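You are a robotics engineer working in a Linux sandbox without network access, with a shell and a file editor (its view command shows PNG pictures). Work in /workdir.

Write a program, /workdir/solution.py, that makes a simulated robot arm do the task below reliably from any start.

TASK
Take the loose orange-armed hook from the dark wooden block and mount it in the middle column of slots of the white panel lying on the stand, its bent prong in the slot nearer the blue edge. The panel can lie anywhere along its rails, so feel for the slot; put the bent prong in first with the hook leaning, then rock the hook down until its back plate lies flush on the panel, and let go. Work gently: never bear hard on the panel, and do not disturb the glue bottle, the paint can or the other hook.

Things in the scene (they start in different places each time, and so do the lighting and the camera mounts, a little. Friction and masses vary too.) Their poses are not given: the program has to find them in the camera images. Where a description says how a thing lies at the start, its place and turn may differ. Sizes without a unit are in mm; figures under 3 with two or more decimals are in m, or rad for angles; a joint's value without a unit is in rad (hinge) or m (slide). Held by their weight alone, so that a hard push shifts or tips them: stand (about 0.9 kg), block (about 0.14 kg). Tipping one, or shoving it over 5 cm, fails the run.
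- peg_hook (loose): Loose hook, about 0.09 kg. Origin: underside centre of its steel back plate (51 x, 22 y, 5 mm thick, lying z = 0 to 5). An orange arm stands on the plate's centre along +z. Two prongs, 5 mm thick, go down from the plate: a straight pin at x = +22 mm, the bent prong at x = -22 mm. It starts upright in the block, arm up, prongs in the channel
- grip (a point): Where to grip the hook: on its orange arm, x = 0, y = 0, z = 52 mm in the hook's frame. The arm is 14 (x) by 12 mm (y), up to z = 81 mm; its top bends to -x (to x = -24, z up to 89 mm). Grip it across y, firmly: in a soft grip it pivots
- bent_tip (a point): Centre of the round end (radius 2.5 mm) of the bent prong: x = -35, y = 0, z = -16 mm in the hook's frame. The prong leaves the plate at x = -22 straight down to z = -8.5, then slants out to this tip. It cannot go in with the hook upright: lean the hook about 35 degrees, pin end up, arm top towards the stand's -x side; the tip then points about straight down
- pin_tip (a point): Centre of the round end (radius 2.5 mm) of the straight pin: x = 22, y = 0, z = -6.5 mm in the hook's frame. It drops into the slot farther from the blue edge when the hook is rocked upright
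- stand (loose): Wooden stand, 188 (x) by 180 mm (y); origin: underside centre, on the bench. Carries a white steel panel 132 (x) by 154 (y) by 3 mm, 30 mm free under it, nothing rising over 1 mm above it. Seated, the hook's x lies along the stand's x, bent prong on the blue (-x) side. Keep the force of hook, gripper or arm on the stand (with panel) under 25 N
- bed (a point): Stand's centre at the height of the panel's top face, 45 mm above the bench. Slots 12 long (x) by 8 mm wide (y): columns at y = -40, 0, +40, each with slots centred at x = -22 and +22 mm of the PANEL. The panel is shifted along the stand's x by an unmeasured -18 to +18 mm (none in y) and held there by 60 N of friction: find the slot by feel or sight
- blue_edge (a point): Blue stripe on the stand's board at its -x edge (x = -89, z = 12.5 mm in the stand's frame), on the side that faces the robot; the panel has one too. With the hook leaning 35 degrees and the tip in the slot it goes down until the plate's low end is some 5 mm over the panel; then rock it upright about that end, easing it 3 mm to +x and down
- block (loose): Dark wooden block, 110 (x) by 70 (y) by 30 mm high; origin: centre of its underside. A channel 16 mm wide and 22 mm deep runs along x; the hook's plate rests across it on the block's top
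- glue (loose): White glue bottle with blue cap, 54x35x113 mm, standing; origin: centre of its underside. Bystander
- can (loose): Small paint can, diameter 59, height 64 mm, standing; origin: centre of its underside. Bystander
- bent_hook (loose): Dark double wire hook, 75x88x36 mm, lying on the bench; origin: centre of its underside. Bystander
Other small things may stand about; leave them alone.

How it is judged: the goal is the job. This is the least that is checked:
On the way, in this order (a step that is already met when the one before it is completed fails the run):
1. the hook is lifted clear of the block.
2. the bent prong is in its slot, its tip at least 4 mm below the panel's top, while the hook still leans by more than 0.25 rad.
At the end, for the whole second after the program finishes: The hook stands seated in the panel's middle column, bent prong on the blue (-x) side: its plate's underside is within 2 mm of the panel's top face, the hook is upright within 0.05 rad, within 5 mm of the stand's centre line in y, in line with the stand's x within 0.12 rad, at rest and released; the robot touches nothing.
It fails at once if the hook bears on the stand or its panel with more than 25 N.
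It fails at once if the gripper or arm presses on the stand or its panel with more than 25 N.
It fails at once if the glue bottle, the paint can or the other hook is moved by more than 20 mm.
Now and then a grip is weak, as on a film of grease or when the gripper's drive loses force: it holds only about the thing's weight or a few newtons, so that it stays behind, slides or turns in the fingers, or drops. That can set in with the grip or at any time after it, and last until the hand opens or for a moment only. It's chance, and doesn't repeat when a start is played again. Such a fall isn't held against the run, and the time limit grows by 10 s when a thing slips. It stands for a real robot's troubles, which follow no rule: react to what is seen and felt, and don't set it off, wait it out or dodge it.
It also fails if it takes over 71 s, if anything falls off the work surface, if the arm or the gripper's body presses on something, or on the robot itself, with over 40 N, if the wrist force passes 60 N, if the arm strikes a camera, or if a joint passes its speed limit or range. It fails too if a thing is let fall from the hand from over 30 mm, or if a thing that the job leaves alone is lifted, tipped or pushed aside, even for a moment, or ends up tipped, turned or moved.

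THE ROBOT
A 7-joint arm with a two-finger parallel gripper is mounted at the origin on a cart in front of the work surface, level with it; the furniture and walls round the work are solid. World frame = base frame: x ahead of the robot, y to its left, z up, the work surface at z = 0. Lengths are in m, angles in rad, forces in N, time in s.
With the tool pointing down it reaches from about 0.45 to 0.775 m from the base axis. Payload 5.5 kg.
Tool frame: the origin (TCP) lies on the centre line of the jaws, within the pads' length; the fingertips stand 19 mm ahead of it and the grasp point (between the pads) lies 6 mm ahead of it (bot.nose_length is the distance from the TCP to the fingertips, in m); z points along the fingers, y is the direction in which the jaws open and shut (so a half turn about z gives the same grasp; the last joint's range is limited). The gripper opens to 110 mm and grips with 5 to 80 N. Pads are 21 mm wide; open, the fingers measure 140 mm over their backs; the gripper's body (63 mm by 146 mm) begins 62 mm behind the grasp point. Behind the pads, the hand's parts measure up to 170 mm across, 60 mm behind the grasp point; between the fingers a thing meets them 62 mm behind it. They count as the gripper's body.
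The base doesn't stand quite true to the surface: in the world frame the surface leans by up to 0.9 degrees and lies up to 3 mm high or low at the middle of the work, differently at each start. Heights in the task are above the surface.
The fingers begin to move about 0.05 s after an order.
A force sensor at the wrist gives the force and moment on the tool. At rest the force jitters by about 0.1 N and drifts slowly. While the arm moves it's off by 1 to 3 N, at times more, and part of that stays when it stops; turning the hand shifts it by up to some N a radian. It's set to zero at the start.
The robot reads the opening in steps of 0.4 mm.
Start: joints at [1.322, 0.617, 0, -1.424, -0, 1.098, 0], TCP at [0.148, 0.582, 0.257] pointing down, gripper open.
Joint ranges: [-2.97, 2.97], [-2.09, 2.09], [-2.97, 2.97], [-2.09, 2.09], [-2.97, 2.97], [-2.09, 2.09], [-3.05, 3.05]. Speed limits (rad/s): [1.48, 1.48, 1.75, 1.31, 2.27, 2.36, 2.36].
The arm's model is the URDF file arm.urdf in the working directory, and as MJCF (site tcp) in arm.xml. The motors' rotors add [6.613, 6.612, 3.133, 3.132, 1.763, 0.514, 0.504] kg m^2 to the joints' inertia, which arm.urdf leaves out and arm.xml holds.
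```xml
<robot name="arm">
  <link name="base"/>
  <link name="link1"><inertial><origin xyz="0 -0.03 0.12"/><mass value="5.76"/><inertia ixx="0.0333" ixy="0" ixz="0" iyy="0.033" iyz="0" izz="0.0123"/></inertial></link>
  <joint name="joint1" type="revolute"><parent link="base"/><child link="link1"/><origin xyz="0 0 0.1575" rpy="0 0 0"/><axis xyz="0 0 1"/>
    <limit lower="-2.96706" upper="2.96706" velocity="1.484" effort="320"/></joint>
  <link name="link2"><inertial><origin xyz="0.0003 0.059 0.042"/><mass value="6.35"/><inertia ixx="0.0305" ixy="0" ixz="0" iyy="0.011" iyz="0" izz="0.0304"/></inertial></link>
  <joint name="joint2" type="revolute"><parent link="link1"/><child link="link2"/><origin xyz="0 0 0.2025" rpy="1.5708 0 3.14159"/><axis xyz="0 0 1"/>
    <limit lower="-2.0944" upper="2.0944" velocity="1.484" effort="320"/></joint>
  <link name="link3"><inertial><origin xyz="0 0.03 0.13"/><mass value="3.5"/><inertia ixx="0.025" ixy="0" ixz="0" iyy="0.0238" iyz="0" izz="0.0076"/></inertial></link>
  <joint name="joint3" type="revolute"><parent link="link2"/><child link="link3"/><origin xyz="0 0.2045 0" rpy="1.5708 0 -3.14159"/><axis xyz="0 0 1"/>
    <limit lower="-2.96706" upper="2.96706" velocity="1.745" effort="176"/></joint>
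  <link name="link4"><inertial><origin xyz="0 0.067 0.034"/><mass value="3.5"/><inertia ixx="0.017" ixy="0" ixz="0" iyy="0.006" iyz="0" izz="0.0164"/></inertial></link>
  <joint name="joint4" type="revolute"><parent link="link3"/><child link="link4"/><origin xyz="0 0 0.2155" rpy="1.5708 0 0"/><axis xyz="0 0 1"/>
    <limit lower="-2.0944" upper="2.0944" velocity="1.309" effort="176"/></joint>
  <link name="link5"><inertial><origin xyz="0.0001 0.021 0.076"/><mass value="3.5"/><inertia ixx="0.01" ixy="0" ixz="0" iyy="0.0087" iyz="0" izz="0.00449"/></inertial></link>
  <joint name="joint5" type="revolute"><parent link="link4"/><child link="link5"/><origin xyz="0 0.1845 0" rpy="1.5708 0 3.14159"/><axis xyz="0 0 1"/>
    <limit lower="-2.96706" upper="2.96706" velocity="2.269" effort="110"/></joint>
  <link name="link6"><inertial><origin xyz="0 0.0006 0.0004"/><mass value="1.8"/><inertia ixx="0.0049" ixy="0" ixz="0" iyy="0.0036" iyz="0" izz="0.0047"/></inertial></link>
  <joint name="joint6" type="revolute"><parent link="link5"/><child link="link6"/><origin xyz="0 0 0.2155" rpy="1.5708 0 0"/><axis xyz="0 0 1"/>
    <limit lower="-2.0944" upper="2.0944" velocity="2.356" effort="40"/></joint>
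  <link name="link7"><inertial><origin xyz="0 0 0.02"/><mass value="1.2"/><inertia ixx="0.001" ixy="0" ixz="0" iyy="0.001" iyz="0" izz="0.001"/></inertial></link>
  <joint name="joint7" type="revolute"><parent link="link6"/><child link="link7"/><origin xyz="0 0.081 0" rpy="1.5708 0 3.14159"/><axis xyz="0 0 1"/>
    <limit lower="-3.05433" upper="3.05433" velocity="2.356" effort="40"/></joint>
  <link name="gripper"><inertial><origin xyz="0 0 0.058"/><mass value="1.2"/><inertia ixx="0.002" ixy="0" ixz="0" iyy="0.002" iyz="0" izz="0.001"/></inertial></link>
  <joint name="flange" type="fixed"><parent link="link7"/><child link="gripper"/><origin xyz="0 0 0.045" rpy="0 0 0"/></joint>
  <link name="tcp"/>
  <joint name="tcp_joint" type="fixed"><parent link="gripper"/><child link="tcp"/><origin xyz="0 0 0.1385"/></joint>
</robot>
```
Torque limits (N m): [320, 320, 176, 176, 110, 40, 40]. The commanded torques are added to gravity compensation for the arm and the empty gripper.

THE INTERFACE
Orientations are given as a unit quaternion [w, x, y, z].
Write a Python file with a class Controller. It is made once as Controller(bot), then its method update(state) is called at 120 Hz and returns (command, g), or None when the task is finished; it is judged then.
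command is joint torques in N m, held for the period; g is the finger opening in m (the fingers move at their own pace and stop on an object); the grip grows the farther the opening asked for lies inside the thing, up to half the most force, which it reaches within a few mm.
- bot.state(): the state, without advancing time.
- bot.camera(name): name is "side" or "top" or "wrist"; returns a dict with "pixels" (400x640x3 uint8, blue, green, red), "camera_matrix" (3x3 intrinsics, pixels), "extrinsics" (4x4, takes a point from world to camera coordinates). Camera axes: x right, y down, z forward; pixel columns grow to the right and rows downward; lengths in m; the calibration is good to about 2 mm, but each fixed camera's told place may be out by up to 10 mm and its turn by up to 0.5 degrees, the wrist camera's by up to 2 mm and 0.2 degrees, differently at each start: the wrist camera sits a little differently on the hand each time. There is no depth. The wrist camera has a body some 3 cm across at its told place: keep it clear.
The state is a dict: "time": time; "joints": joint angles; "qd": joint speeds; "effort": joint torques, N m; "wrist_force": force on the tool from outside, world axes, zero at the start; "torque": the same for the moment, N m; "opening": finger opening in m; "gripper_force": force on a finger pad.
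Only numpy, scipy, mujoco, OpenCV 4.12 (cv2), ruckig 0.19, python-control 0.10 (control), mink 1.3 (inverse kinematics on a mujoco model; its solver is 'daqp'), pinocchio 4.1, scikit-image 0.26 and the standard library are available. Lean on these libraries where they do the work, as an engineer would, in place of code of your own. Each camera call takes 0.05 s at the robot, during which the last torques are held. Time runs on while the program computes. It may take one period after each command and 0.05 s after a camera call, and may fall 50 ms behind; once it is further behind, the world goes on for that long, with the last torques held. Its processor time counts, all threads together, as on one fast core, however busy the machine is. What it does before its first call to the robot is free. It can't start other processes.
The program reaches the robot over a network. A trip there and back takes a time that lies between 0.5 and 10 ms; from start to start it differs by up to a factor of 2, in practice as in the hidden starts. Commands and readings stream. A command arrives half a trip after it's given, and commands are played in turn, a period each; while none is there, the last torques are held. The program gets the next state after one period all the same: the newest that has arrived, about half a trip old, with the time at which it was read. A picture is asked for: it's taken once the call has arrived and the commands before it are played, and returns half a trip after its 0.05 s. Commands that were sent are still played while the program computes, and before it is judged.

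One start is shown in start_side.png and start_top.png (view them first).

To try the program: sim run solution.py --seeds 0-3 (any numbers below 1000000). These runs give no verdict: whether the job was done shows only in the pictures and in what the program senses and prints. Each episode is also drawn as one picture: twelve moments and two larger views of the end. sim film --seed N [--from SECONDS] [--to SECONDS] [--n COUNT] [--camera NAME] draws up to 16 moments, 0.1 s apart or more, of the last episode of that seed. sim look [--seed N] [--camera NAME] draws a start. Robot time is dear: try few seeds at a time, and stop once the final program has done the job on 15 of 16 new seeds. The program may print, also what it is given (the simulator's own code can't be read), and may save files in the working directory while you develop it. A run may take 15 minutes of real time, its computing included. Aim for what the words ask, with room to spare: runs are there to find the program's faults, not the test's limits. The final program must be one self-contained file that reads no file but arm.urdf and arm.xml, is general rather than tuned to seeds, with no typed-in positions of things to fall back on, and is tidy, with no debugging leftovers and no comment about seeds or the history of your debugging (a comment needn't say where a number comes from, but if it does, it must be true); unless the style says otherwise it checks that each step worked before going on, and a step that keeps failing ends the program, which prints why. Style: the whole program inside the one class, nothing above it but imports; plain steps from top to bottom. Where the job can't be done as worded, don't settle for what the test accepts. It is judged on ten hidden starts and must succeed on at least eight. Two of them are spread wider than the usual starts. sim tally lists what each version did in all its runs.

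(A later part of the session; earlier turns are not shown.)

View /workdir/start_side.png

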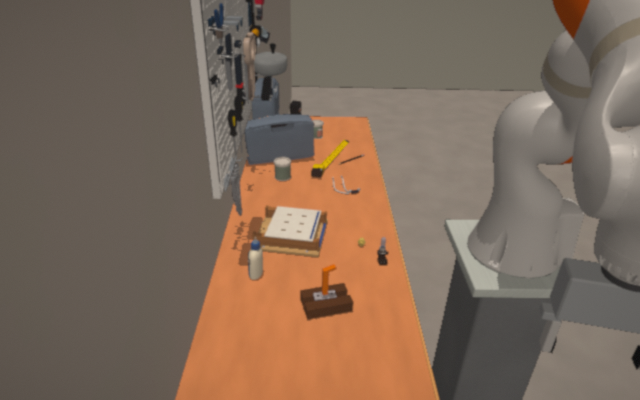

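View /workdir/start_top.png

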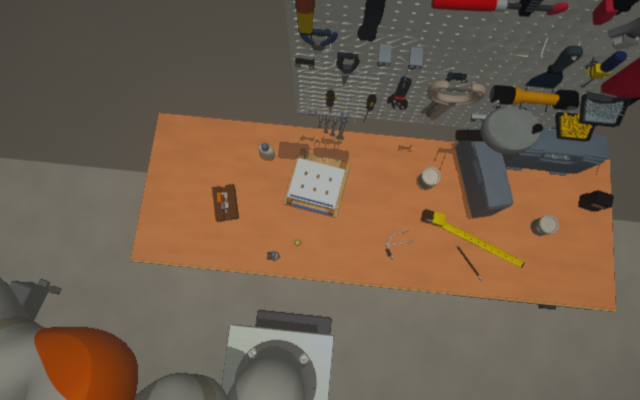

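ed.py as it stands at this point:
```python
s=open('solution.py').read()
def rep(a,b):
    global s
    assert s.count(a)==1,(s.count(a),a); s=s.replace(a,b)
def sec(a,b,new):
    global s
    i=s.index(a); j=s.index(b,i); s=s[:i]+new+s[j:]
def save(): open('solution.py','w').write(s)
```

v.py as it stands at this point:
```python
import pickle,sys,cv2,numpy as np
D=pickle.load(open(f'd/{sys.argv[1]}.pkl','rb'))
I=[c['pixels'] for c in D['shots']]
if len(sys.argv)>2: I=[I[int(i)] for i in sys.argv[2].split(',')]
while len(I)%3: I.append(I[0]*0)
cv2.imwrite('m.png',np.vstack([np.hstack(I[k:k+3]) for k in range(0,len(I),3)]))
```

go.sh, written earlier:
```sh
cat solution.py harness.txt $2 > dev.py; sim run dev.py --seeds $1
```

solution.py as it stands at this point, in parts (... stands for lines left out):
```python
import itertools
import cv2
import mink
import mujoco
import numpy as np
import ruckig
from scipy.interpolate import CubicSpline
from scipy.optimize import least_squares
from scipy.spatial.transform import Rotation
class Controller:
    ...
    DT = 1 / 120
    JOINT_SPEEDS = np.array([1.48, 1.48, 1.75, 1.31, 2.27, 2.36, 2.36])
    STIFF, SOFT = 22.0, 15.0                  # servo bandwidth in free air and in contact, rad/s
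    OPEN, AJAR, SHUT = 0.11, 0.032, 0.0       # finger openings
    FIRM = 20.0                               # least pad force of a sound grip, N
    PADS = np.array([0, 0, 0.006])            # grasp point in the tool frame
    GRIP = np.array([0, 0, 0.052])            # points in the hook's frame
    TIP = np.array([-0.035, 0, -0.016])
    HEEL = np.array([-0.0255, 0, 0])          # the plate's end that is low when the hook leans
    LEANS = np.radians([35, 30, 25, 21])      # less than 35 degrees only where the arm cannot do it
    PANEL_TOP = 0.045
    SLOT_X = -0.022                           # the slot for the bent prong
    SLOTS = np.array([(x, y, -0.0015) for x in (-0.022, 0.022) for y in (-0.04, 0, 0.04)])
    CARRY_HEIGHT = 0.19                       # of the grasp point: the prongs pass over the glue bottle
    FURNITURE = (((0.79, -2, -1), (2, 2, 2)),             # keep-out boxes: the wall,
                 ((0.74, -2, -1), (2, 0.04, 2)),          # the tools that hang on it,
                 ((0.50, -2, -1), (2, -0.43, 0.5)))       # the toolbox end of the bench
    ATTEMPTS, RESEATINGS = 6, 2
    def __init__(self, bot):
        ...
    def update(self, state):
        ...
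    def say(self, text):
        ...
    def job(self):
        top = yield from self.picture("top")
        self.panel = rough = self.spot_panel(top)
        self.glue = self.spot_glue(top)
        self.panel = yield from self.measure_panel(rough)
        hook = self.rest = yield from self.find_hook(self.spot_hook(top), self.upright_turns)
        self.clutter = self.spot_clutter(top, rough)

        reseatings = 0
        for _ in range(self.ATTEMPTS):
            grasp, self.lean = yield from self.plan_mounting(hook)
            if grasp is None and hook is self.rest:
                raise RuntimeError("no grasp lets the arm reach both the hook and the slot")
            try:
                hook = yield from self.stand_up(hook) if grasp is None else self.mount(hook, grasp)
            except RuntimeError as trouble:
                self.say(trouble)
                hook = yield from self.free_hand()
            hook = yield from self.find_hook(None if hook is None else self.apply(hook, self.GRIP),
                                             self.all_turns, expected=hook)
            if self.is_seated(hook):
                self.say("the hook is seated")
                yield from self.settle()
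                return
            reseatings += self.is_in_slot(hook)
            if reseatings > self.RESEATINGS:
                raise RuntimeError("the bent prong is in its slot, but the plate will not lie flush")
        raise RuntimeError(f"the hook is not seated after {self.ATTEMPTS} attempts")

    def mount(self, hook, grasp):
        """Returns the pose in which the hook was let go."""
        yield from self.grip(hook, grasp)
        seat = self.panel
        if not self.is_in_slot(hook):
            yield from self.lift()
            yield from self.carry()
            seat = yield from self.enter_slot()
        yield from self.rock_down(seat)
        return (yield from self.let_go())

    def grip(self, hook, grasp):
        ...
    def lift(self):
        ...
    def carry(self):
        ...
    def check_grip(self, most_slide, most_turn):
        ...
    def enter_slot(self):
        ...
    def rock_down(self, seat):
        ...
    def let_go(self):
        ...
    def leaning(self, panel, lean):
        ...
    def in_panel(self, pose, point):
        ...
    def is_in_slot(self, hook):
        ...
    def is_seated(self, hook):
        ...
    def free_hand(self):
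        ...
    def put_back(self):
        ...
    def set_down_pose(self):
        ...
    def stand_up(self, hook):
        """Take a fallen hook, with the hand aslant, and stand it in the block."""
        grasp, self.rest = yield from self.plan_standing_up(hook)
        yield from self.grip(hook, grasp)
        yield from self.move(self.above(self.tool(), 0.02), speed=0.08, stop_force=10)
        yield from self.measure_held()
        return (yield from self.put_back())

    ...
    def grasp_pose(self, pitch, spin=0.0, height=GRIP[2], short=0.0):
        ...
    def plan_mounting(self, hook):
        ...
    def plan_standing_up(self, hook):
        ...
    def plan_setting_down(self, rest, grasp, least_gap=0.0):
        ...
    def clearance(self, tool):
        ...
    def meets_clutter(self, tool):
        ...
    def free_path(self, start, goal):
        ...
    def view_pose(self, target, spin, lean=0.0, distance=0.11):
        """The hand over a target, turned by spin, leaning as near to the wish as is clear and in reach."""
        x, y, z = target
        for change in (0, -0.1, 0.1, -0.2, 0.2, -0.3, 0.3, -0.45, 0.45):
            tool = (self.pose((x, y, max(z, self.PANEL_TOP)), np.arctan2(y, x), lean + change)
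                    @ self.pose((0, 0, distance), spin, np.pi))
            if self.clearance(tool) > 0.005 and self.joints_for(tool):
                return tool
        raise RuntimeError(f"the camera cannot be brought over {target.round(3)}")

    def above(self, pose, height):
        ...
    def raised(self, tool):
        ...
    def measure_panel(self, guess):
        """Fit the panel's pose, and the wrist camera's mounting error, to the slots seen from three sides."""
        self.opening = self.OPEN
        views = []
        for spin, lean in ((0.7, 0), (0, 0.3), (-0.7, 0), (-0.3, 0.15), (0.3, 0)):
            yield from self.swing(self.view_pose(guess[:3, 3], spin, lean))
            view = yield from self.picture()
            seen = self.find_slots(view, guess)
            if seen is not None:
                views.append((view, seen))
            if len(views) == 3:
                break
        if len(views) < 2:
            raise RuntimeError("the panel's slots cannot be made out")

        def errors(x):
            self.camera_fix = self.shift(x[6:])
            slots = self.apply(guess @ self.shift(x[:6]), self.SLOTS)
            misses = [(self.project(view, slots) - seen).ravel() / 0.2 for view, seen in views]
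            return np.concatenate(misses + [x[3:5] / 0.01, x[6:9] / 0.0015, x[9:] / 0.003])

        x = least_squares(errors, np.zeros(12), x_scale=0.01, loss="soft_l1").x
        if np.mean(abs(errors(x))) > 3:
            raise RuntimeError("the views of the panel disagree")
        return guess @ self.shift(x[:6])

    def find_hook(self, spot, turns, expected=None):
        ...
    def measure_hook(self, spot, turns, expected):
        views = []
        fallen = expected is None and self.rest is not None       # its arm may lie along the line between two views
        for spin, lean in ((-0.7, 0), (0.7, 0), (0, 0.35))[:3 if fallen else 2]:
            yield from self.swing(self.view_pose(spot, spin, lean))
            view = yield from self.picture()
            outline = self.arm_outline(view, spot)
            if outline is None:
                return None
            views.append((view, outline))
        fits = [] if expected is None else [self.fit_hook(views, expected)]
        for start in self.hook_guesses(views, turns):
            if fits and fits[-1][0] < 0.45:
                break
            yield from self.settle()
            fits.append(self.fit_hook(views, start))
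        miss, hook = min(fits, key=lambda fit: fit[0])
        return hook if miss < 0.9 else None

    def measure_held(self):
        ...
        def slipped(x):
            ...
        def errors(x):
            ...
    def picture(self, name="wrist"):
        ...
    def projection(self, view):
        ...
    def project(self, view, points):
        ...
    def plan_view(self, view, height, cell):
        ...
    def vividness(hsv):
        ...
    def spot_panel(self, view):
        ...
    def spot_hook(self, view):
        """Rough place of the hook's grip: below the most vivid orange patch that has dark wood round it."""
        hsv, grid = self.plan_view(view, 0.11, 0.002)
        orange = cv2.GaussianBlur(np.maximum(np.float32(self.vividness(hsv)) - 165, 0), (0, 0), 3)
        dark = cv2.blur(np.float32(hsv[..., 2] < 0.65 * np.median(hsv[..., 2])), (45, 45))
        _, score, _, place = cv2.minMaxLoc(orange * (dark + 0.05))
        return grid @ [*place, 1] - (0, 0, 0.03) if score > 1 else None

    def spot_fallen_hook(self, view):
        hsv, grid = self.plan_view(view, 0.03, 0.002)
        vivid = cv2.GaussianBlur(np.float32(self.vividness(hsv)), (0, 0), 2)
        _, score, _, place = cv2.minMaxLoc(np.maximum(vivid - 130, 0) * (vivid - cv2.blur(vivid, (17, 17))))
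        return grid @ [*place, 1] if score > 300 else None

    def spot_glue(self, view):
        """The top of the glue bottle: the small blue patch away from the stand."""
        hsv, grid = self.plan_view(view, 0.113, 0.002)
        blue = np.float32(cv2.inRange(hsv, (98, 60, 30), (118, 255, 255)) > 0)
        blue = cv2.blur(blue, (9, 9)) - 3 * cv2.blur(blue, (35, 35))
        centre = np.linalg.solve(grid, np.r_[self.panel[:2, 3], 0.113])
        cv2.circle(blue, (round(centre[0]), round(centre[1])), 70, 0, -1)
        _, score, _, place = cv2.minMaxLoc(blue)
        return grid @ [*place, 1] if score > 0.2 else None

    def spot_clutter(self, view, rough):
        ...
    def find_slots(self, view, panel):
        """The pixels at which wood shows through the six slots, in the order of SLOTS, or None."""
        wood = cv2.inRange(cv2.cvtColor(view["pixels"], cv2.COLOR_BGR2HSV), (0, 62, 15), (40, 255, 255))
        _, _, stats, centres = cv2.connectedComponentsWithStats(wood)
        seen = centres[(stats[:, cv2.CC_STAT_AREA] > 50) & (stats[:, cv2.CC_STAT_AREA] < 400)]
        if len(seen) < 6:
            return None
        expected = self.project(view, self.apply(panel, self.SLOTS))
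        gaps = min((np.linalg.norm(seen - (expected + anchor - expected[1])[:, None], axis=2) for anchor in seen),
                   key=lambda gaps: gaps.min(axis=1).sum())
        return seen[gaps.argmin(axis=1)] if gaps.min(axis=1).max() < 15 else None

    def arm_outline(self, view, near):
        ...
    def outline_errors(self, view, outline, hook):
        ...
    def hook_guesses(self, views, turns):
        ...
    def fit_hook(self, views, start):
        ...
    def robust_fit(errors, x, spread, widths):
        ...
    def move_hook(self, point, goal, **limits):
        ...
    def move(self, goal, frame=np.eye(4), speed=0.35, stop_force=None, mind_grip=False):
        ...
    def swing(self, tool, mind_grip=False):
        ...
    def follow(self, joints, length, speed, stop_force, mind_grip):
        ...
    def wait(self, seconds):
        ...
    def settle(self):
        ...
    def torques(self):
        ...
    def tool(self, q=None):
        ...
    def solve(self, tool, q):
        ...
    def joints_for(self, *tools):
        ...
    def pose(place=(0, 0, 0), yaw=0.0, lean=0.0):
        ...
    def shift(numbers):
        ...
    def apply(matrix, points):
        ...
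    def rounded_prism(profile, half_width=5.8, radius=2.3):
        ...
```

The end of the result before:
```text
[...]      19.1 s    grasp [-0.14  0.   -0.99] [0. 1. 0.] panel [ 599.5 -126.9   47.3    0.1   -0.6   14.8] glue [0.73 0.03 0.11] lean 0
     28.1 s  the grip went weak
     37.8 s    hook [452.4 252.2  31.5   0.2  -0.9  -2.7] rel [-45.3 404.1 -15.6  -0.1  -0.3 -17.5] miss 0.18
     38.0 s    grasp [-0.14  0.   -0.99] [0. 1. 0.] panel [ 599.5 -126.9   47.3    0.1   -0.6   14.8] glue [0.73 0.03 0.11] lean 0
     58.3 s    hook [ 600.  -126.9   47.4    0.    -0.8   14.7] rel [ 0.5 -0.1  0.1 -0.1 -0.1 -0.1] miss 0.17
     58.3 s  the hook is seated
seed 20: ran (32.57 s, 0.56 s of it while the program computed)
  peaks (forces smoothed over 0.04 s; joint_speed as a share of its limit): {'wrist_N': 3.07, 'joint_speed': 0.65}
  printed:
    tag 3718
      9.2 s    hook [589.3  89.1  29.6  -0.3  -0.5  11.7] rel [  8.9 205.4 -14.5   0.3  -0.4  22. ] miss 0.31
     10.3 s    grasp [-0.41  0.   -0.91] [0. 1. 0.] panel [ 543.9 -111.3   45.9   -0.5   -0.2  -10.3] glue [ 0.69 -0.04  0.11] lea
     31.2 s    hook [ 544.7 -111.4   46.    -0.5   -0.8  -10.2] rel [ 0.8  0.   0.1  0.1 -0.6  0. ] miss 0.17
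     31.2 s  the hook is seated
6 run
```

```bash
cd /workdir; python - <<'E'
from ed import *
rep('''        view = yield from self.picture()
        outline = self.arm_outline(view, self.apply(view["tool"], self.PADS))
        if self.state["opening"] < 0.005:
            self.held = None
            raise RuntimeError("the hook is out of the fingers")
        if outline is None:
            raise RuntimeError("the hook cannot be seen between the fingers")
''','''        view = yield from self.picture()
        if self.state["opening"] < 0.005:
            self.held = None
            raise RuntimeError("the hook is out of the fingers")
        outline = self.arm_outline(view, self.apply(view["tool"], self.PADS))
        if outline is None:
            self.say("the hook is felt in the fingers but cannot be made out")
            return
''')
rep("max(z, self.PANEL_TOP))","max(z, 0.055))")
rep("self.pose((0, 0, distance), spin, np.pi))","self.pose((0, 0, distance), spin, np.pi))")
rep('''self.say("the hook is seated")''','''x, y, z = 1000 * self.in_panel(hook, np.zeros(3))
                self.say(f"the hook is seated at x {x:.1f}, y {y:.1f}, z {z:.1f} mm from the panel's centre")''')
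rep('''        yield from self.grip(hook, grasp)
        seat = self.panel
''','''        if self.lean < self.LEANS[0]:
            self.say(f"the arm's reach allows a lean of only {np.degrees(self.lean):.0f} degrees")
        yield from self.grip(hook, grasp)
        seat = self.panel
''')
save()
E
sed -n 1,480p solution.py; awk 'length>125' solution.py | wc -l
```

```text
import itertools

import cv2
import mink
import mujoco
import numpy as np
import ruckig
from scipy.interpolate import CubicSpline
from scipy.optimize import least_squares
from scipy.spatial.transform import Rotation


class Controller:
    """Takes the hook from its block and mounts it in the middle column of the panel.

    The steps are generators that yield once per control period. A step that did not
    work raises RuntimeError with the reason. Poses are 4x4 matrices, lengths metres.
    The panel's frame lies in the centre of its top face, x away from the blue edge.
    """

    DT = 1 / 120
    JOINT_SPEEDS = np.array([1.48, 1.48, 1.75, 1.31, 2.27, 2.36, 2.36])
    STIFF, SOFT = 22.0, 15.0                  # servo bandwidth in free air and in contact, rad/s
    OPEN, AJAR, SHUT = 0.11, 0.032, 0.0       # finger openings
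    FIRM = 20.0                               # least pad force of a sound grip, N
    PADS = np.array([0, 0, 0.006])            # grasp point in the tool frame

    GRIP = np.array([0, 0, 0.052])            # points in the hook's frame
    TIP = np.array([-0.035, 0, -0.016])
    HEEL = np.array([-0.0255, 0, 0])          # the plate's end that is low when the hook leans
    LEANS = np.radians([35, 30, 25, 21])      # less than 35 degrees only where the arm cannot do it

    PANEL_TOP = 0.045
    SLOT_X = -0.022                           # the slot for the bent prong
    SLOTS = np.array([(x, y, -0.0015) for x in (-0.022, 0.022) for y in (-0.04, 0, 0.04)])

    CARRY_HEIGHT = 0.19                       # of the grasp point: the prongs pass over the glue bottle
    FURNITURE = (((0.79, -2, -1), (2, 2, 2)),             # keep-out boxes: the wall,
                 ((0.74, -2, -1), (2, 0.04, 2)),          # the tools that hang on it,
                 ((0.50, -2, -1), (2, -0.43, 0.5)))       # the toolbox end of the bench
    ATTEMPTS, RESEATINGS = 6, 2

    def __init__(self, bot):
        self.bot = bot
        self.model = mujoco.MjModel.from_xml_path("arm.xml")
        self.model.opt.gravity[:] = 0         # the robot compensates gravity itself
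        self.data = mujoco.MjData(self.model)
        self.arm = mink.Configuration(self.model)
        self.reach = mink.FrameTask("tcp", "site", position_cost=1.0, orientation_cost=0.3)
        self.posture = mink.PostureTask(self.model, cost=np.array([0, 0, 3, 0, 1.5, 0, 0]) * 1e-3)
        self.posture.set_target(np.zeros(7))
        self.limits = [mink.ConfigurationLimit(self.model, min_distance_from_limits=0.04)]

        # The orange arm as two convex parts, post and bent top, and its centre line.
        post = self.rounded_prism([(4.55, 9.5), (-4.55, 9.5), (4.55, 78.9), (-4.55, 78.9)])
        self.arm_parts = [np.maximum(post, (-1, -1, 0.0095)),                # cut flat where it meets the plate
                          self.rounded_prism([(1.3, 79.1), (-20.4, 85.7), (-21.5, 81), (0, 75)])]
        self.arm_line = np.r_[np.linspace((0, 0, 0.011), (0, 0, 0.076), 10),
                              np.linspace((-0.006, 0, 0.078), (-0.018, 0, 0.082), 3)]
        self.upright_turns = Rotation.from_euler("z", np.arange(0, 360, 10)[:, None], degrees=True).as_matrix()
        self.all_turns = Rotation.random(1500, 0).as_matrix()

        # The hand as balls (x, y, z, radius) in the tool frame: fingertips, body, camera, wrist.
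        self.hand = np.array(
            [(x, y, 0.019, 0.002) for x in (-0.0105, 0.0105) for y in (-0.032, -0.019, -0.007, 0.007, 0.019, 0.032)]
            + [(0, y, z, 0.04) for y in (-0.055, 0, 0.055) for z in (-0.08, -0.12)]
            + [(-0.07, 0, -0.117, 0.022), (0, 0, -0.17, 0.055), (0, 0, -0.265, 0.083)])

        self.camera_fix = np.eye(4)           # correction of the wrist camera's told pose
        self.panel = None
        self.rest = None                      # the hook's pose in the block
        self.glue = None                      # where the glue bottle stands, if it was seen
        self.clutter = None                   # (x, y) of the small things that stand about
        self.lean = None                      # how far the hook leans as it enters the slot
        self.held = None                      # the hook's pose in the tool frame while it is gripped

        self.state = self.q = None
        self.qd, self.qdd, self.integral = np.zeros((3, 7))
        self.force = np.zeros(3)
        self.bandwidth = self.STIFF
        self.coasting = False
        self.opening = self.OPEN
        self.steps = self.job()

    def update(self, state):
        self.state = state
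        self.force += 0.3 * (state["wrist_force"] - self.force)
        if self.q is None:
            self.q = state["joints"].copy()
        try:
            next(self.steps)
        except StopIteration:
            return None
        except RuntimeError as reason:
            self.say(f"giving up: {reason}")
            return None
        return self.torques(), self.opening

    def say(self, text):
        print(f"{self.state['time']:5.1f} s  {text}")

    # ---------------------------------------------------------------------- the job

    def job(self):
        top = yield from self.picture("top")
        self.panel = rough = self.spot_panel(top)
        self.glue = self.spot_glue(top)
        self.panel = yield from self.measure_panel(rough)
        hook = self.rest = yield from self.find_hook(self.spot_hook(top), self.upright_turns)
        self.clutter = self.spot_clutter(top, rough)

        reseatings = 0
        for _ in range(self.ATTEMPTS):
            grasp, self.lean = yield from self.plan_mounting(hook)
            if grasp is None and hook is self.rest:
                raise RuntimeError("no grasp lets the arm reach both the hook and the slot")
            try:
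                hook = yield from self.stand_up(hook) if grasp is None else self.mount(hook, grasp)
            except RuntimeError as trouble:
                self.say(trouble)
                hook = yield from self.free_hand()
            hook = yield from self.find_hook(None if hook is None else self.apply(hook, self.GRIP),
                                             self.all_turns, expected=hook)
            if self.is_seated(hook):
                x, y, z = 1000 * self.in_panel(hook, np.zeros(3))
                self.say(f"the hook is seated at x {x:.1f}, y {y:.1f}, z {z:.1f} mm from the panel's centre")
                yield from self.settle()
                return
            reseatings += self.is_in_slot(hook)
            if reseatings > self.RESEATINGS:
                raise RuntimeError("the bent prong is in its slot, but the plate will not lie flush")
        raise RuntimeError(f"the hook is not seated after {self.ATTEMPTS} attempts")

    def mount(self, hook, grasp):
        """Returns the pose in which the hook was let go."""
        if self.lean < self.LEANS[0]:
            self.say(f"the arm's reach allows a lean of only {np.degrees(self.lean):.0f} degrees")
        yield from self.grip(hook, grasp)
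        seat = self.panel
        if not self.is_in_slot(hook):
            yield from self.lift()
            yield from self.carry()
            seat = yield from self.enter_slot()
        yield from self.rock_down(seat)
        return (yield from self.let_go())

    def grip(self, hook, grasp):
        tool = hook @ grasp
        self.opening = self.AJAR
        yield from self.swing(self.above(tool, 0.075))
        for height, speed in ((0.03, 0.15), (0, 0.03)):
            if not (yield from self.move(self.above(tool, height), speed=speed, stop_force=6)):
                raise RuntimeError("the hand met something on its way to the hook")
        self.opening = self.SHUT
        yield from self.wait(0.3)
        if not 0.009 < self.state["opening"] < 0.018:
            raise RuntimeError("the fingers did not close on the hook's arm")
        self.held = np.linalg.inv(grasp)

    def lift(self):
        if not (yield from self.move(self.above(self.tool(), 0.026), speed=0.08, stop_force=10, mind_grip=True)):
            raise RuntimeError("the hook is caught on something")
        yield from self.check_grip(0.005, 0.1)
        yield from self.move(self.raised(self.tool()), mind_grip=True)

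    def carry(self):
        """Bring the hook over the slot and lean it."""
        yield from self.swing(self.raised(self.panel @ np.linalg.inv(self.held)), mind_grip=True)
        yield from self.check_grip(0.012, 0.15)
        if not (yield from self.move_hook(self.TIP, self.panel @ self.pose((self.SLOT_X, 0, 0.03), lean=self.lean),
                                          speed=0.25, stop_force=10, mind_grip=True)):
            raise RuntimeError("the hook met something above the panel")
        yield from self.check_grip(0.012, 0.15)

    def check_grip(self, most_slide, most_turn):
        """Look at the hook in the fingers: a small slip is allowed for, a larger one needs a new grip."""
        before = self.held
        yield from self.measure_held()
        slide = np.linalg.norm(self.apply(self.held - before, self.GRIP))
        turn = Rotation.from_matrix(self.held[:3, :3] @ before[:3, :3].T).magnitude()
        if slide > most_slide or turn > most_turn:
            raise RuntimeError(f"the hook slipped in the fingers by {1000 * slide:.0f} mm and {turn:.2f} rad")

    def enter_slot(self):
        """Feel for the slot with the tip, first where it was seen. Returns the panel's pose as felt."""
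        for dx, dy in ((0, 0), (0, 2), (0, -2), (4, 0), (-4, 0), (0, 0), (3, 3), (-3, -3), (3, -3), (-3, 3)):
            seat = self.panel @ self.pose((dx / 1000, dy / 1000, 0))
            over, within = (seat @ self.pose((self.SLOT_X - 0.0005, 0, z), lean=self.lean) for z in (0.007, -0.0025))
            yield from self.move_hook(self.TIP, over, speed=0.04, stop_force=8, mind_grip=True)
            self.bandwidth = self.SOFT
            entered = ((yield from self.move_hook(self.TIP, within, speed=0.012, stop_force=4)) and
                       (yield from self.move_hook(self.HEEL, self.leaning(seat, self.lean), speed=0.02, stop_force=6)))
            if entered:
                yield from self.measure_held()
                if not self.is_in_slot(self.tool() @ self.held):
                    raise RuntimeError("the hook gave way instead of entering the slot")
                return seat
            self.say("the tip met the panel")
            yield from self.move_hook(self.TIP, over, speed=0.04, stop_force=14)
            yield from self.check_grip(0.012, 0.15)
        raise RuntimeError("the slot was not found")

    def rock_down(self, seat):
        """Rock the hook upright about its heel and set the plate down on the panel."""
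        self.bandwidth = self.SOFT
        for dx, yaw in ((0, 0), (0, 0.04), (0, -0.04), (-0.002, 0), (0.002, 0)):
            aim = seat @ self.pose((self.SLOT_X + dx, 0, 0), yaw) @ self.pose((-self.SLOT_X, 0, 0))
            if dx or yaw:
                yield from self.move_hook(self.HEEL, self.leaning(aim, self.lean), speed=0.06, stop_force=14)
            if (yield from self.move_hook(self.HEEL, aim @ self.pose(self.HEEL + (0, 0, 0.002)),
                                          speed=0.06, stop_force=8)):
                yield from self.move_hook(self.HEEL, aim @ self.pose(self.HEEL - (0, 0, 0.003)),
                                          speed=0.008, stop_force=4)
                return
            if self.in_panel(self.tool(self.state["joints"]) @ self.held, -self.HEEL)[2] < 0.004:
                return
            self.say("the pin met the panel")
        raise RuntimeError("the pin does not enter its slot")

    def let_go(self):
        hook = self.tool(self.state["joints"]) @ self.held
        self.opening, self.held = 2 * self.AJAR, None
        yield from self.wait(0.35)
        self.bandwidth = self.STIFF
        yield from self.move(self.raised(self.tool()), stop_force=15)
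        return hook

    def leaning(self, panel, lean):
        """The heel's pose with the bent prong all the way in, in the middle of its slot."""
        return panel @ self.pose(self.HEEL + (-0.0074 * lean, 0, 0.0045), lean=lean)

    def in_panel(self, pose, point):
        return self.apply(np.linalg.inv(self.panel) @ pose, point)

    def is_in_slot(self, hook):
        x, y, z = self.in_panel(hook, self.TIP)
        return -0.024 < x - self.SLOT_X < 0.006 and abs(y) < 0.008 and -0.025 < z < -0.005

    def is_seated(self, hook):
        offset = np.linalg.inv(self.panel) @ hook
        roll, pitch, yaw = Rotation.from_matrix(offset[:3, :3]).as_rotvec()
        return (abs(offset[:3, 3]) < (0.006, 0.004, 0.002)).all() and np.hypot(roll, pitch) < 0.045 and abs(yaw) < 0.1

    # --------------------------------------------------------------------- recovery

    def free_hand(self):
        """After a failed step, get the hand empty and clear. Returns the hook's pose if it is known."""
        if self.held is not None:
            try:
                yield from self.measure_held()
                if self.is_in_slot(self.tool() @ self.held):
                    return (yield from self.let_go())
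                return (yield from self.put_back())
            except RuntimeError as trouble:
                if self.held is not None:
                    raise
                self.say(trouble)
        self.opening, self.bandwidth = self.AJAR, self.STIFF
        yield from self.wait(0.3)
        yield from self.move(self.raised(self.tool()), stop_force=15)
        return None

    def put_back(self):
        """Stand the gripped hook in the block and let go of it."""
        self.bandwidth = self.STIFF
        offset = (self.tool() @ self.held - self.rest)[:3, 3]
        if np.linalg.norm(offset[:2]) > 0.03:
            yield from self.move(self.raised(self.tool()), speed=0.15, stop_force=12)
            yield from self.swing(self.raised(self.set_down_pose() @ np.linalg.inv(self.held)))
            yield from self.measure_held()
            offset = (self.tool() @ self.held - self.rest)[:3, 3]
        if offset[2] > 0.035:
            yield from self.move(self.above(self.set_down_pose(), 0.025), self.held, speed=0.2, stop_force=8)
            yield from self.measure_held()
        self.bandwidth = self.SOFT
        for height, speed in ((min(offset[2], 0.005), 0.04), (-0.002, 0.012)):
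            if not (yield from self.move(self.above(self.set_down_pose(), height), self.held, speed=speed, stop_force=5)):
                break
        return (yield from self.let_go())

    def set_down_pose(self):
        hook = self.plan_setting_down(self.rest, np.linalg.inv(self.held), least_gap=-0.005)
        if hook is None:
            raise RuntimeError("the hook cannot be put back the way it is held")
        return hook

    def stand_up(self, hook):
        """Take a fallen hook, with the hand aslant, and stand it in the block."""
        grasp, self.rest = yield from self.plan_standing_up(hook)
        yield from self.grip(hook, grasp)
        yield from self.move(self.above(self.tool(), 0.02), speed=0.08, stop_force=10)
        yield from self.measure_held()
        return (yield from self.put_back())

    # --------------------------------------------------------------------- planning

    def grasp_pose(self, pitch, spin=0.0, height=GRIP[2], short=0.0):
        """The tool's pose in the hook's frame. Spin 0 grips across y; short holds the pads back."""
        return self.pose((0, 0, height), spin, pitch) @ self.pose(self.PADS + (0, 0, short), lean=np.pi)

    def plan_mounting(self, hook):
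        """A grasp and a lean with which the arm can do the whole job, or (None, None).

        The nearer the stand, the more the hand is pitched away from the robot, to spare the elbow.
        """
        for lean in self.LEANS if hook[2, 2] > 0.7 else ():
            best_margin, best = 0, None
            for pitch in sorted(np.arange(-0.7, 0.25, 0.04), key=lambda pitch: abs(pitch + 0.1)):
                grasp = self.grasp_pose(pitch)
                pick, seated = hook @ grasp, self.panel @ grasp
                leaning = self.leaning(self.panel, lean) @ self.pose(-self.HEEL) @ grasp
                if min(map(self.clearance, (pick, seated, self.raised(pick), self.raised(seated)))) < 0:
                    continue
                yield from self.settle()
                mounting = self.joints_for(self.raised(seated), seated, leaning, self.above(leaning, 0.045))
                if mounting and self.joints_for(self.raised(pick), pick):
                    margin = min(min(q[3] + 2.04, 0.3 * q[5] + 0.03) for q in mounting)   # elbow folded, wrist straight
                    if margin > best_margin:
                        best_margin, best = margin, grasp
                    if margin > 0.08:
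                        break
            if best is not None:
                return best, lean
        return None, None

    def plan_standing_up(self, hook):
        """The least slanted grasp that suits both the fallen hook and the block, and the pose to stand it in."""
        options = []
        for spin, pitch, height, short, turn in itertools.product(
                np.arange(4) * np.pi / 2, np.arange(-1.3, 1.35, 0.13), (0.045, 0.035, 0.055, 0.026),
                (0, 0.005, 0.009, 0.011, 0.013), (0, np.pi)):
            slant = np.arccos(hook[2, :3] @ (-np.sin(pitch) * np.cos(spin), -np.sin(pitch) * np.sin(spin), np.cos(pitch)))
            if slant < 1.0:
                cost = slant ** 2 + 0.6 * pitch ** 2 + 25 * short + 10 * abs(height - 0.045) + 0.1 * turn
                options.append((cost, pitch, spin, turn, height, short))
        tried = set()
        for _, pitch, spin, turn, height, short in sorted(options):
            if (pitch, spin, turn) in tried:
                continue
            grasp, rest = self.grasp_pose(pitch, spin, height, short), self.rest @ self.pose(yaw=turn)
            pick = hook @ grasp
            if self.clearance(pick) < 0 or self.meets_clutter(pick):
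                continue
            tried.add((pitch, spin, turn))
            yield from self.settle()
            picking = self.joints_for(self.above(pick, 0.075), pick, self.raised(pick))
            standing = self.plan_setting_down(rest, grasp) if picking else None
            if standing is not None and self.free_path(picking[-1], self.joints_for(self.raised(standing @ grasp))[0]):
                return grasp, rest
        raise RuntimeError("the hook lies where the hand cannot take it")

    def plan_setting_down(self, rest, grasp, least_gap=0.0):
        """The hook's pose on the block, or None. It leans if the arm needs that: let go, it rights itself."""
        for lean in (0, -0.15, 0.15, -0.3, 0.3, -0.45, 0.45):
            end = np.sign(lean) * self.HEEL
            hook = rest @ self.pose(end, lean=lean) @ self.pose(-end)
            if self.clearance(hook @ grasp) > least_gap and self.joints_for(self.raised(hook @ grasp), hook @ grasp):
                return hook
        return None

    def clearance(self, tool):
        """The hand's least distance from the furniture, bench, stand, block and glue bottle."""
        boxes = [(np.eye(4), low, high) for low, high in self.FURNITURE] + [
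            (self.panel, (-1, -1, -1), (1, 1, -self.PANEL_TOP)),             # bench
            (self.panel, (-0.112, -0.09, -1), (0.112, 0.09, -0.032)),        # stand's board, wherever the panel lies
            (self.panel, (-0.112, 0.063, -1), (0.112, 0.087, 0)),            # rails
            (self.panel, (-0.112, -0.087, -1), (0.112, -0.063, 0)),
            (self.panel, (-0.066, -0.077, -1), (0.066, 0.077, 0))]           # panel
        if self.rest is not None:
            boxes.append((self.rest, (-0.06, -0.037, -1), (0.06, 0.037, 0)))
        if self.glue is not None:
            boxes.append((self.pose(self.glue), (-0.03, -0.03, -1), (0.03, 0.03, 0)))
        frames, lows, highs = map(np.array, zip(*boxes))
        centres = (self.apply(tool, self.hand[:, :3])[None] - frames[:, None, :3, 3]) @ frames[:, :3, :3]
        distances = np.linalg.norm(centres - np.clip(centres, lows[:, None], highs[:, None]), axis=2)
        return (distances - self.hand[:, 3]).min()

    def meets_clutter(self, tool):
        """Whether the hand touches one of the small things, all taken to be as tall as the paint can."""
        centres = self.apply(tool, self.hand[:, :3])
        sideways = np.linalg.norm(centres[:, None, :2] - self.clutter, axis=2).min(axis=1, initial=1)
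        return (np.hypot(sideways, np.maximum(centres[:, 2] - 0.065, 0)) < self.hand[:, 3] + 0.005).any()

    def free_path(self, start, goal):
        """Joint waypoints between two poses, bowed back and up as far as needed to stay clear and high, or None."""
        ends = self.tool(start), self.tool(goal)
        least_gap = min(0.003, *map(self.clearance, ends)) - 0.003
        least_height = min(end[2, 3] for end in ends) - 0.012
        middle = (start + goal) / 2
        sag = max(0, (ends[0][2, 3] + ends[1][2, 3]) / 2 - self.tool(middle)[2, 3])
        for back, up in ((0, 0), (0, sag), (0.02, sag), (0.04, sag + 0.01), (0.07, sag + 0.02), (0.11, sag + 0.04)):
            via = self.solve(self.pose((-back, 0, up)) @ self.tool(middle), middle) if back or up else middle
            if via is None:
                continue
            path = CubicSpline((0, 0.5, 1), (start, via, goal))(np.linspace(0.1, 0.9, 9))
            if (abs(path) < self.model.jnt_range[:, 1] - 0.02).all() and all(
                    tool[2, 3] > least_height and self.clearance(tool) > least_gap for tool in map(self.tool, path)):
                return [start, via, goal]
        return None

    def view_pose(self, target, spin, lean=0.0, distance=0.11):
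        """The hand over a target, turned by spin, leaning as near to the wish as is clear and in reach."""
        x, y, z = target
        for change in (0, -0.1, 0.1, -0.2, 0.2, -0.3, 0.3, -0.45, 0.45):
            tool = (self.pose((x, y, max(z, 0.055)), np.arctan2(y, x), lean + change)
                    @ self.pose((0, 0, distance), spin, np.pi))
            if self.clearance(tool) > 0.005 and self.joints_for(tool):
                return tool
        raise RuntimeError(f"the camera cannot be brought over {target.round(3)}")

    def above(self, pose, height):
        return self.pose((0, 0, height)) @ pose

    def raised(self, tool):
        return self.above(tool, self.CARRY_HEIGHT - self.apply(tool, self.PADS)[2])

    # -------------------------------------------------------------------- measuring

    def measure_panel(self, guess):
        """Fit the panel's pose, and the wrist camera's mounting error, to the slots seen from three sides."""
        self.opening = self.OPEN
        views = []
        for spin, lean in ((0.7, 0), (0, 0.3), (-0.7, 0), (-0.3, 0.15), (0.3, 0)):
            yield from self.swing(self.view_pose(guess[:3, 3], spin, lean))
            view = yield from self.picture()
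            seen = self.find_slots(view, guess)
            if seen is not None:
                views.append((view, seen))
            if len(views) == 3:
                break
        if len(views) < 2:
            raise RuntimeError("the panel's slots cannot be made out")

        def errors(x):
            self.camera_fix = self.shift(x[6:])
            slots = self.apply(guess @ self.shift(x[:6]), self.SLOTS)
            misses = [(self.project(view, slots) - seen).ravel() / 0.2 for view, seen in views]
            return np.concatenate(misses + [x[3:5] / 0.01, x[6:9] / 0.0015, x[9:] / 0.003])

        x = least_squares(errors, np.zeros(12), x_scale=0.01, loss="soft_l1").x
        if np.mean(abs(errors(x))) > 3:
            raise RuntimeError("the views of the panel disagree")
        return guess @ self.shift(x[:6])

    def find_hook(self, spot, turns, expected=None):
        """The pose of the hook, not in the hand: from two views of the spot, or else after a search."""
        self.opening = self.OPEN
        lookouts = [self.tool()[:3, 3], self.panel[:3, 3]] + ([] if self.rest is None else [self.rest[:3, 3]])
        for lookout in lookouts + [None]:
            hook = None if spot is None else (yield from self.measure_hook(spot, turns, expected))
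            if hook is not None:
                return hook
            if lookout is not None:
                self.say("searching for the hook")
                yield from self.swing(self.view_pose(np.r_[lookout[:2], 0], 0, distance=0.25))
                spot, expected = self.spot_fallen_hook((yield from self.picture())), None
        raise RuntimeError("the hook cannot be found")

    def measure_hook(self, spot, turns, expected):
        views = []
        fallen = expected is None and self.rest is not None       # its arm may lie along the line between two views
        for spin, lean in ((-0.7, 0), (0.7, 0), (0, 0.35))[:3 if fallen else 2]:
            yield from self.swing(self.view_pose(spot, spin, lean))
            view = yield from self.picture()
            outline = self.arm_outline(view, spot)
            if outline is None:
                return None
            views.append((view, outline))
        fits = [] if expected is None else [self.fit_hook(views, expected)]
        for start in self.hook_guesses(views, turns):
            if fits and fits[-1][0] < 0.45:
                break
            yield from self.settle()
            fits.append(self.fit_hook(views, start))
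        miss, hook = min(fits, key=lambda fit: fit[0])
        return hook if miss < 0.9 else None

    def measure_held(self):
        """Update self.held if the hook has slid or turned between the pads. Raises if it is gone."""
        view = yield from self.picture()
2
```

```bash
cd /workdir; sim run solution.py --seeds 100-107 | grep -v drawn | sed 's/(forces smoothed.*limit)//'
```

```text
seed 100: ran (32.12 s, 0.59 s of it while the program computed)
  peaks : {'wrist_N': 3.56, 'joint_speed': 0.65}
  printed:
     30.7 s  the hook is seated at x 0.7, y -0.1, z 0.4 mm from the panel's centre
seed 101: ran (33.11 s, 0.58 s of it while the program computed)
  peaks : {'wrist_N': 3.59, 'joint_speed': 0.66}
  printed:
     31.7 s  the hook is seated at x 0.3, y -0.3, z -0.1 mm from the panel's centre
seed 102: ran (29.77 s, 0.71 s of it while the program computed)
  peaks : {'wrist_N': 6.29, 'joint_speed': 0.65}
  printed:
     10.3 s  the arm's reach allows a lean of only 21 degrees
     28.2 s  the hook is seated at x 0.6, y 0.1, z 0.2 mm from the panel's centre
seed 103: ran (30.6 s, 0.6 s of it while the program computed)
  peaks : {'wrist_N': 5.23, 'joint_speed': 0.65}
  printed:
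     10.5 s  the arm's reach allows a lean of only 30 degrees
     29.2 s  the hook is seated at x 0.7, y 0.1, z 0.4 mm from the panel's centre
seed 104: ran (30.1 s, 0.6 s of it while the program computed)
  peaks : {'wrist_N': 4.09, 'joint_speed': 0.65}
  printed:
     10.1 s  the arm's reach allows a lean of only 30 degrees
     28.6 s  the hook is seated at x 0.8, y 0.2, z 0.6 mm from the panel's centre
seed 105: ran (32.29 s, 0.57 s of it while the program computed)
  peaks : {'wrist_N': 5.04, 'joint_speed': 0.65}
  printed:
     30.9 s  the hook is seated at x 0.6, y 0.1, z -0.0 mm from the panel's centre
seed 106: ran (9.86 s, 0.57 s of it while the program computed)
  peaks : {'wrist_N': 2.83, 'joint_speed': 0.65}
  printed:
      8.5 s  giving up: the panel's slots cannot be made out
seed 107: ran (30.48 s, 0.57 s of it while the program computed)
  peaks : {'wrist_N': 3.44, 'joint_speed': 0.65}
  printed:
     29.1 s  the hook is seated at x 1.0, y 0.2, z 0.3 mm from the panel's centre
8 run
```

```bash
cd /workdir; cp $(ls -t pics/film_*_102.png | head -1) f.png; cat > stop.txt <<'E'
    def mount(s,hook,grasp):
        s.say(f'{grasp[:3,2]} lean {s.lean} panel {s.num(s.panel)}'); raise SystemExit
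        yield
E
sed -i 's/raise SystemExit/s.ATTEMPTS=0; s.done=True/' stop.txt; cat >> stop.txt <<'E'
    done=False; _u=update
    def update(s,st):
        if s.done: return None
        return s._u(st)
E
sh go.sh 102,106 stop.txt | tee o.txt; python v.py $(grep tag o.txt | tail -1 | awk '{print $2}')
```

View /workdir/m.png

View /workdir/f.png

```text
seed 102: ran (11.49 s, 0.5 s of it while the program computed)
  peaks (forces smoothed over 0.04 s; joint_speed as a share of its limit): {'wrist_N': 2.44, 'joint_speed': 0.65}
  printed:
    tag d2f9
      8.8 s    hook [ 654.2 -102.1   27.7    0.4   -0.1   12.6] rel [ 211.1 -268.1  -16.2    0.1    0.1   24.7] miss 0.25
     10.2 s  [ 0.06  0.   -1.  ] lean 0.3665191429188092 panel [503.7 204.1  45.2   0.3  -0.1 -12.1]
seed 106: ran (9.68 s, 0.39 s of it while the program computed)
  peaks (forces smoothed over 0.04 s; joint_speed as a share of its limit): {'wrist_N': 2.81, 'joint_speed': 0.65}
  printed:
    tag 53fd
      8.3 s  giving up: the panel's slots cannot be made out
seed 102 drawn, picture: /workdir/pics/film_48_102.png
seed 106 drawn, picture: /workdir/pics/film_48_106.png
2 run
```

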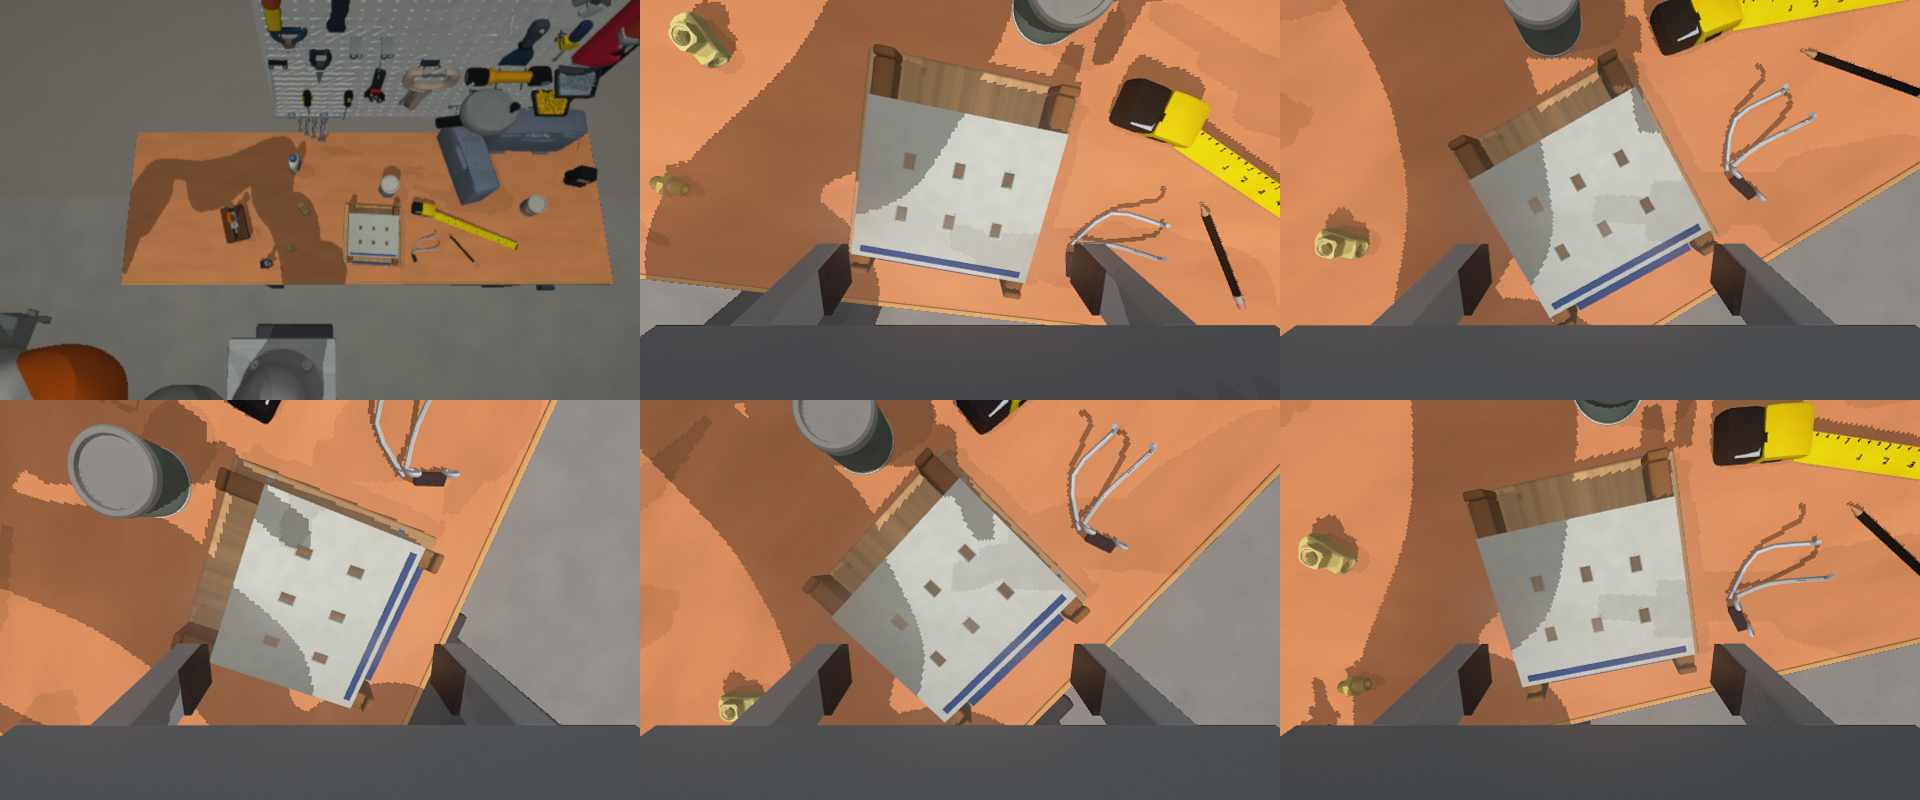

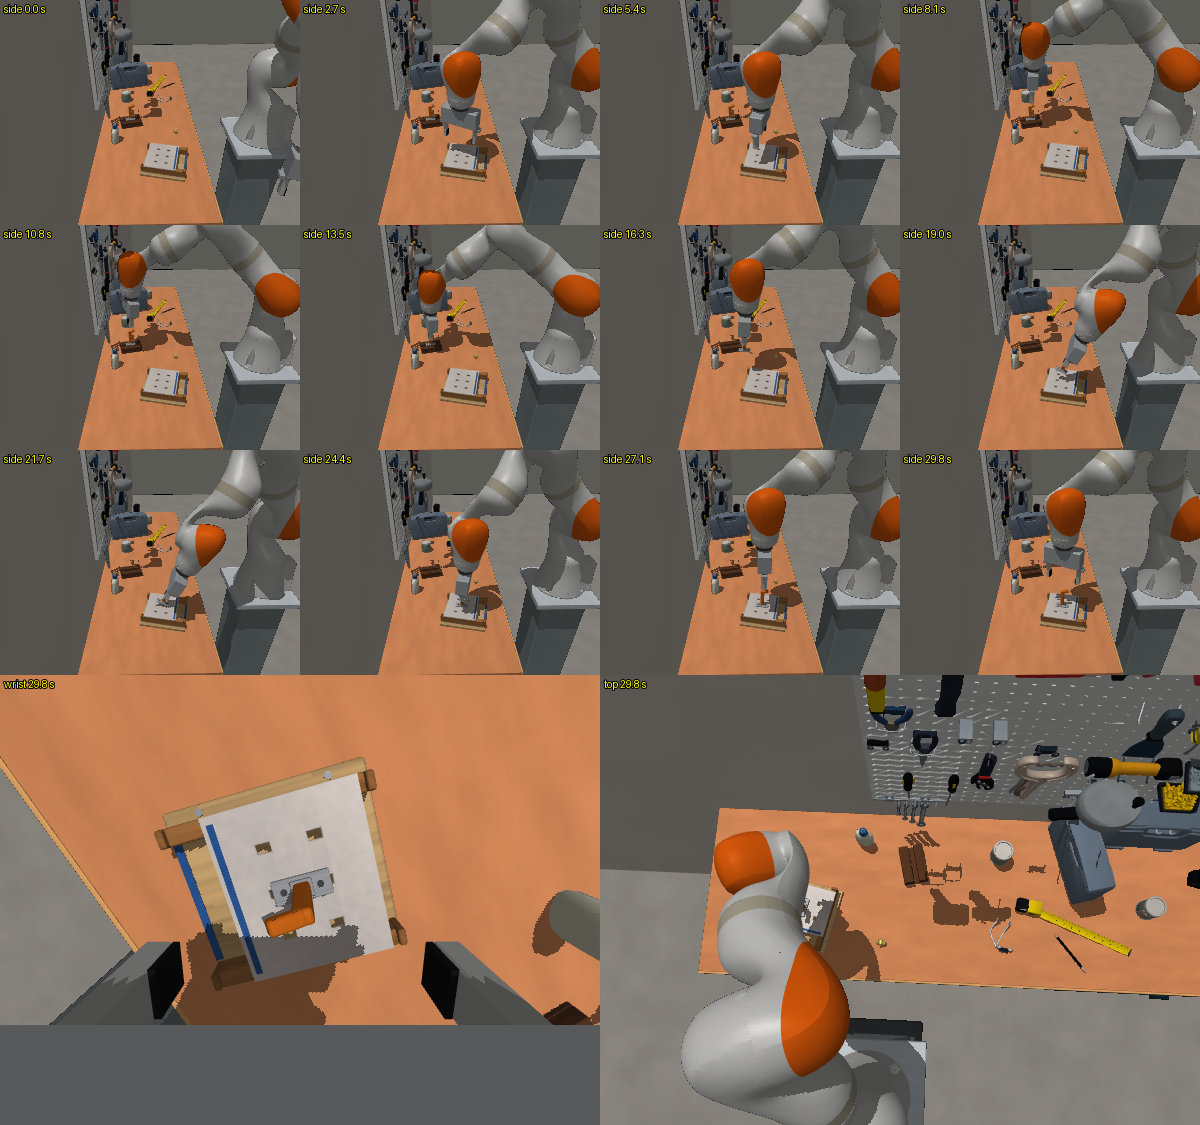

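```bash
cd /workdir; cp solution.py v2.py; python - <<'E'
from ed import *
sec('        wood = cv2.inRange(cv2.cvtColor(view["pixels"]',"        seen = centres",'''        blue, _, red = cv2.split(np.float32(view["pixels"]))
        warmth = cv2.medianBlur(np.maximum(red - blue, 0) / (red + 10), 3)
        warmth = cv2.morphologyEx(warmth, cv2.MORPH_TOPHAT, np.ones((25, 25)))
        wood = warmth > np.maximum(0.5 * cv2.dilate(warmth, np.ones((11, 11))), 0.07)     # local, as haze is
        _, _, stats, centres = cv2.connectedComponentsWithStats(np.uint8(wood))
''')
sec("            if lookout is not None:","        raise RuntimeError(\"the hook cannot be found",'''            if lookout is not None:
                self.say("searching for the hook")
                spot, expected = (yield from self.look_down(lookout)), None
                if spot is not None and np.linalg.norm((spot - lookout)[:2]) > 0.1:
                    spot = yield from self.look_down(spot)
''')
rep("    def measure_hook(",'''    def look_down(self, place):
        """Rough place of the most vivid orange patch seen from high over a place, or None."""
        yield from self.swing(self.view_pose(np.r_[place[:2], 0], 0, distance=0.24))
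        hsv, grid = self.plan_view((yield from self.picture()), 0.04, 0.002)
        vivid = cv2.GaussianBlur(np.float32(self.vividness(hsv)), (0, 0), 2)
        _, score, _, cell = cv2.minMaxLoc(np.maximum(vivid - 130, 0) * (vivid - cv2.blur(vivid, (17, 17))))
        return grid @ [*cell, 1] if score > 300 else None

    def measure_hook(''')
sec("    def spot_fallen_hook","    def spot_glue","")
rep("min_distance_from_limits=0.04","min_distance_from_limits=0.025")
rep("q[3] + 2.04","q[3] + 2.06")
rep("if margin > 0.08:","if margin > 0.1:")
rep("0.3 * q[5] + 0.03","0.3 * q[5] + 0.05")
save()
E
cat > off3.py <<'E'
import pickle,numpy as np,cv2,solution,v2,glob
np.set_printoptions(precision=2,suppress=True,linewidth=170)
def run(g):
    try:
        while 1: next(g)
    except StopIteration as e: return e.value
for f in sorted(glob.glob('d/????.pkl')):
    S=pickle.load(open(f,'rb'))['shots']
    if len(S)<4 or 'f909' in f: continue
    out=[]
    for M in(v2,solution):
        c=M.Controller(None); g=c.panel=c.spot_panel(S[0]); it=iter(S[1:4]+S[1:3]); V=[]
        def pic():
            return next(it); yield
        c.picture=pic; c.swing=lambda *a:iter(()); c.view_pose=lambda *a:None
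        try:
            P=run(c.measure_panel(g)); sl=[c.find_slots(v,g) for v in S[1:4]]
            out.append((P,sum(x is not None for x in sl),np.std([c.project(v,c.apply(P,c.SLOTS))-x for v,x in zip(S[1:4],sl) if x is not None]).round(2)))
        except RuntimeError as e: out.append((g,0,0))
    print(f,out[0][1:],out[1][1:],c.numbers(np.linalg.inv(out[0][0])@out[1][0])*1e3)
E
python off3.py | sed 's/np.float64//g'; for s in $(seq 200 235); do sim look --seed $s --camera top; done | tail -1
```

```text
picture: /workdir/pics/look_67.png
Traceback (most recent call last):
  File "/workdir/off3.py", line 20, in <module>
    print(f,out[0][1:],out[1][1:],c.numbers(np.linalg.inv(out[0][0])@out[1][0])*1e3)
                                  ^^^^^^^^^
AttributeError: 'Controller' object has no attribute 'numbers'
```

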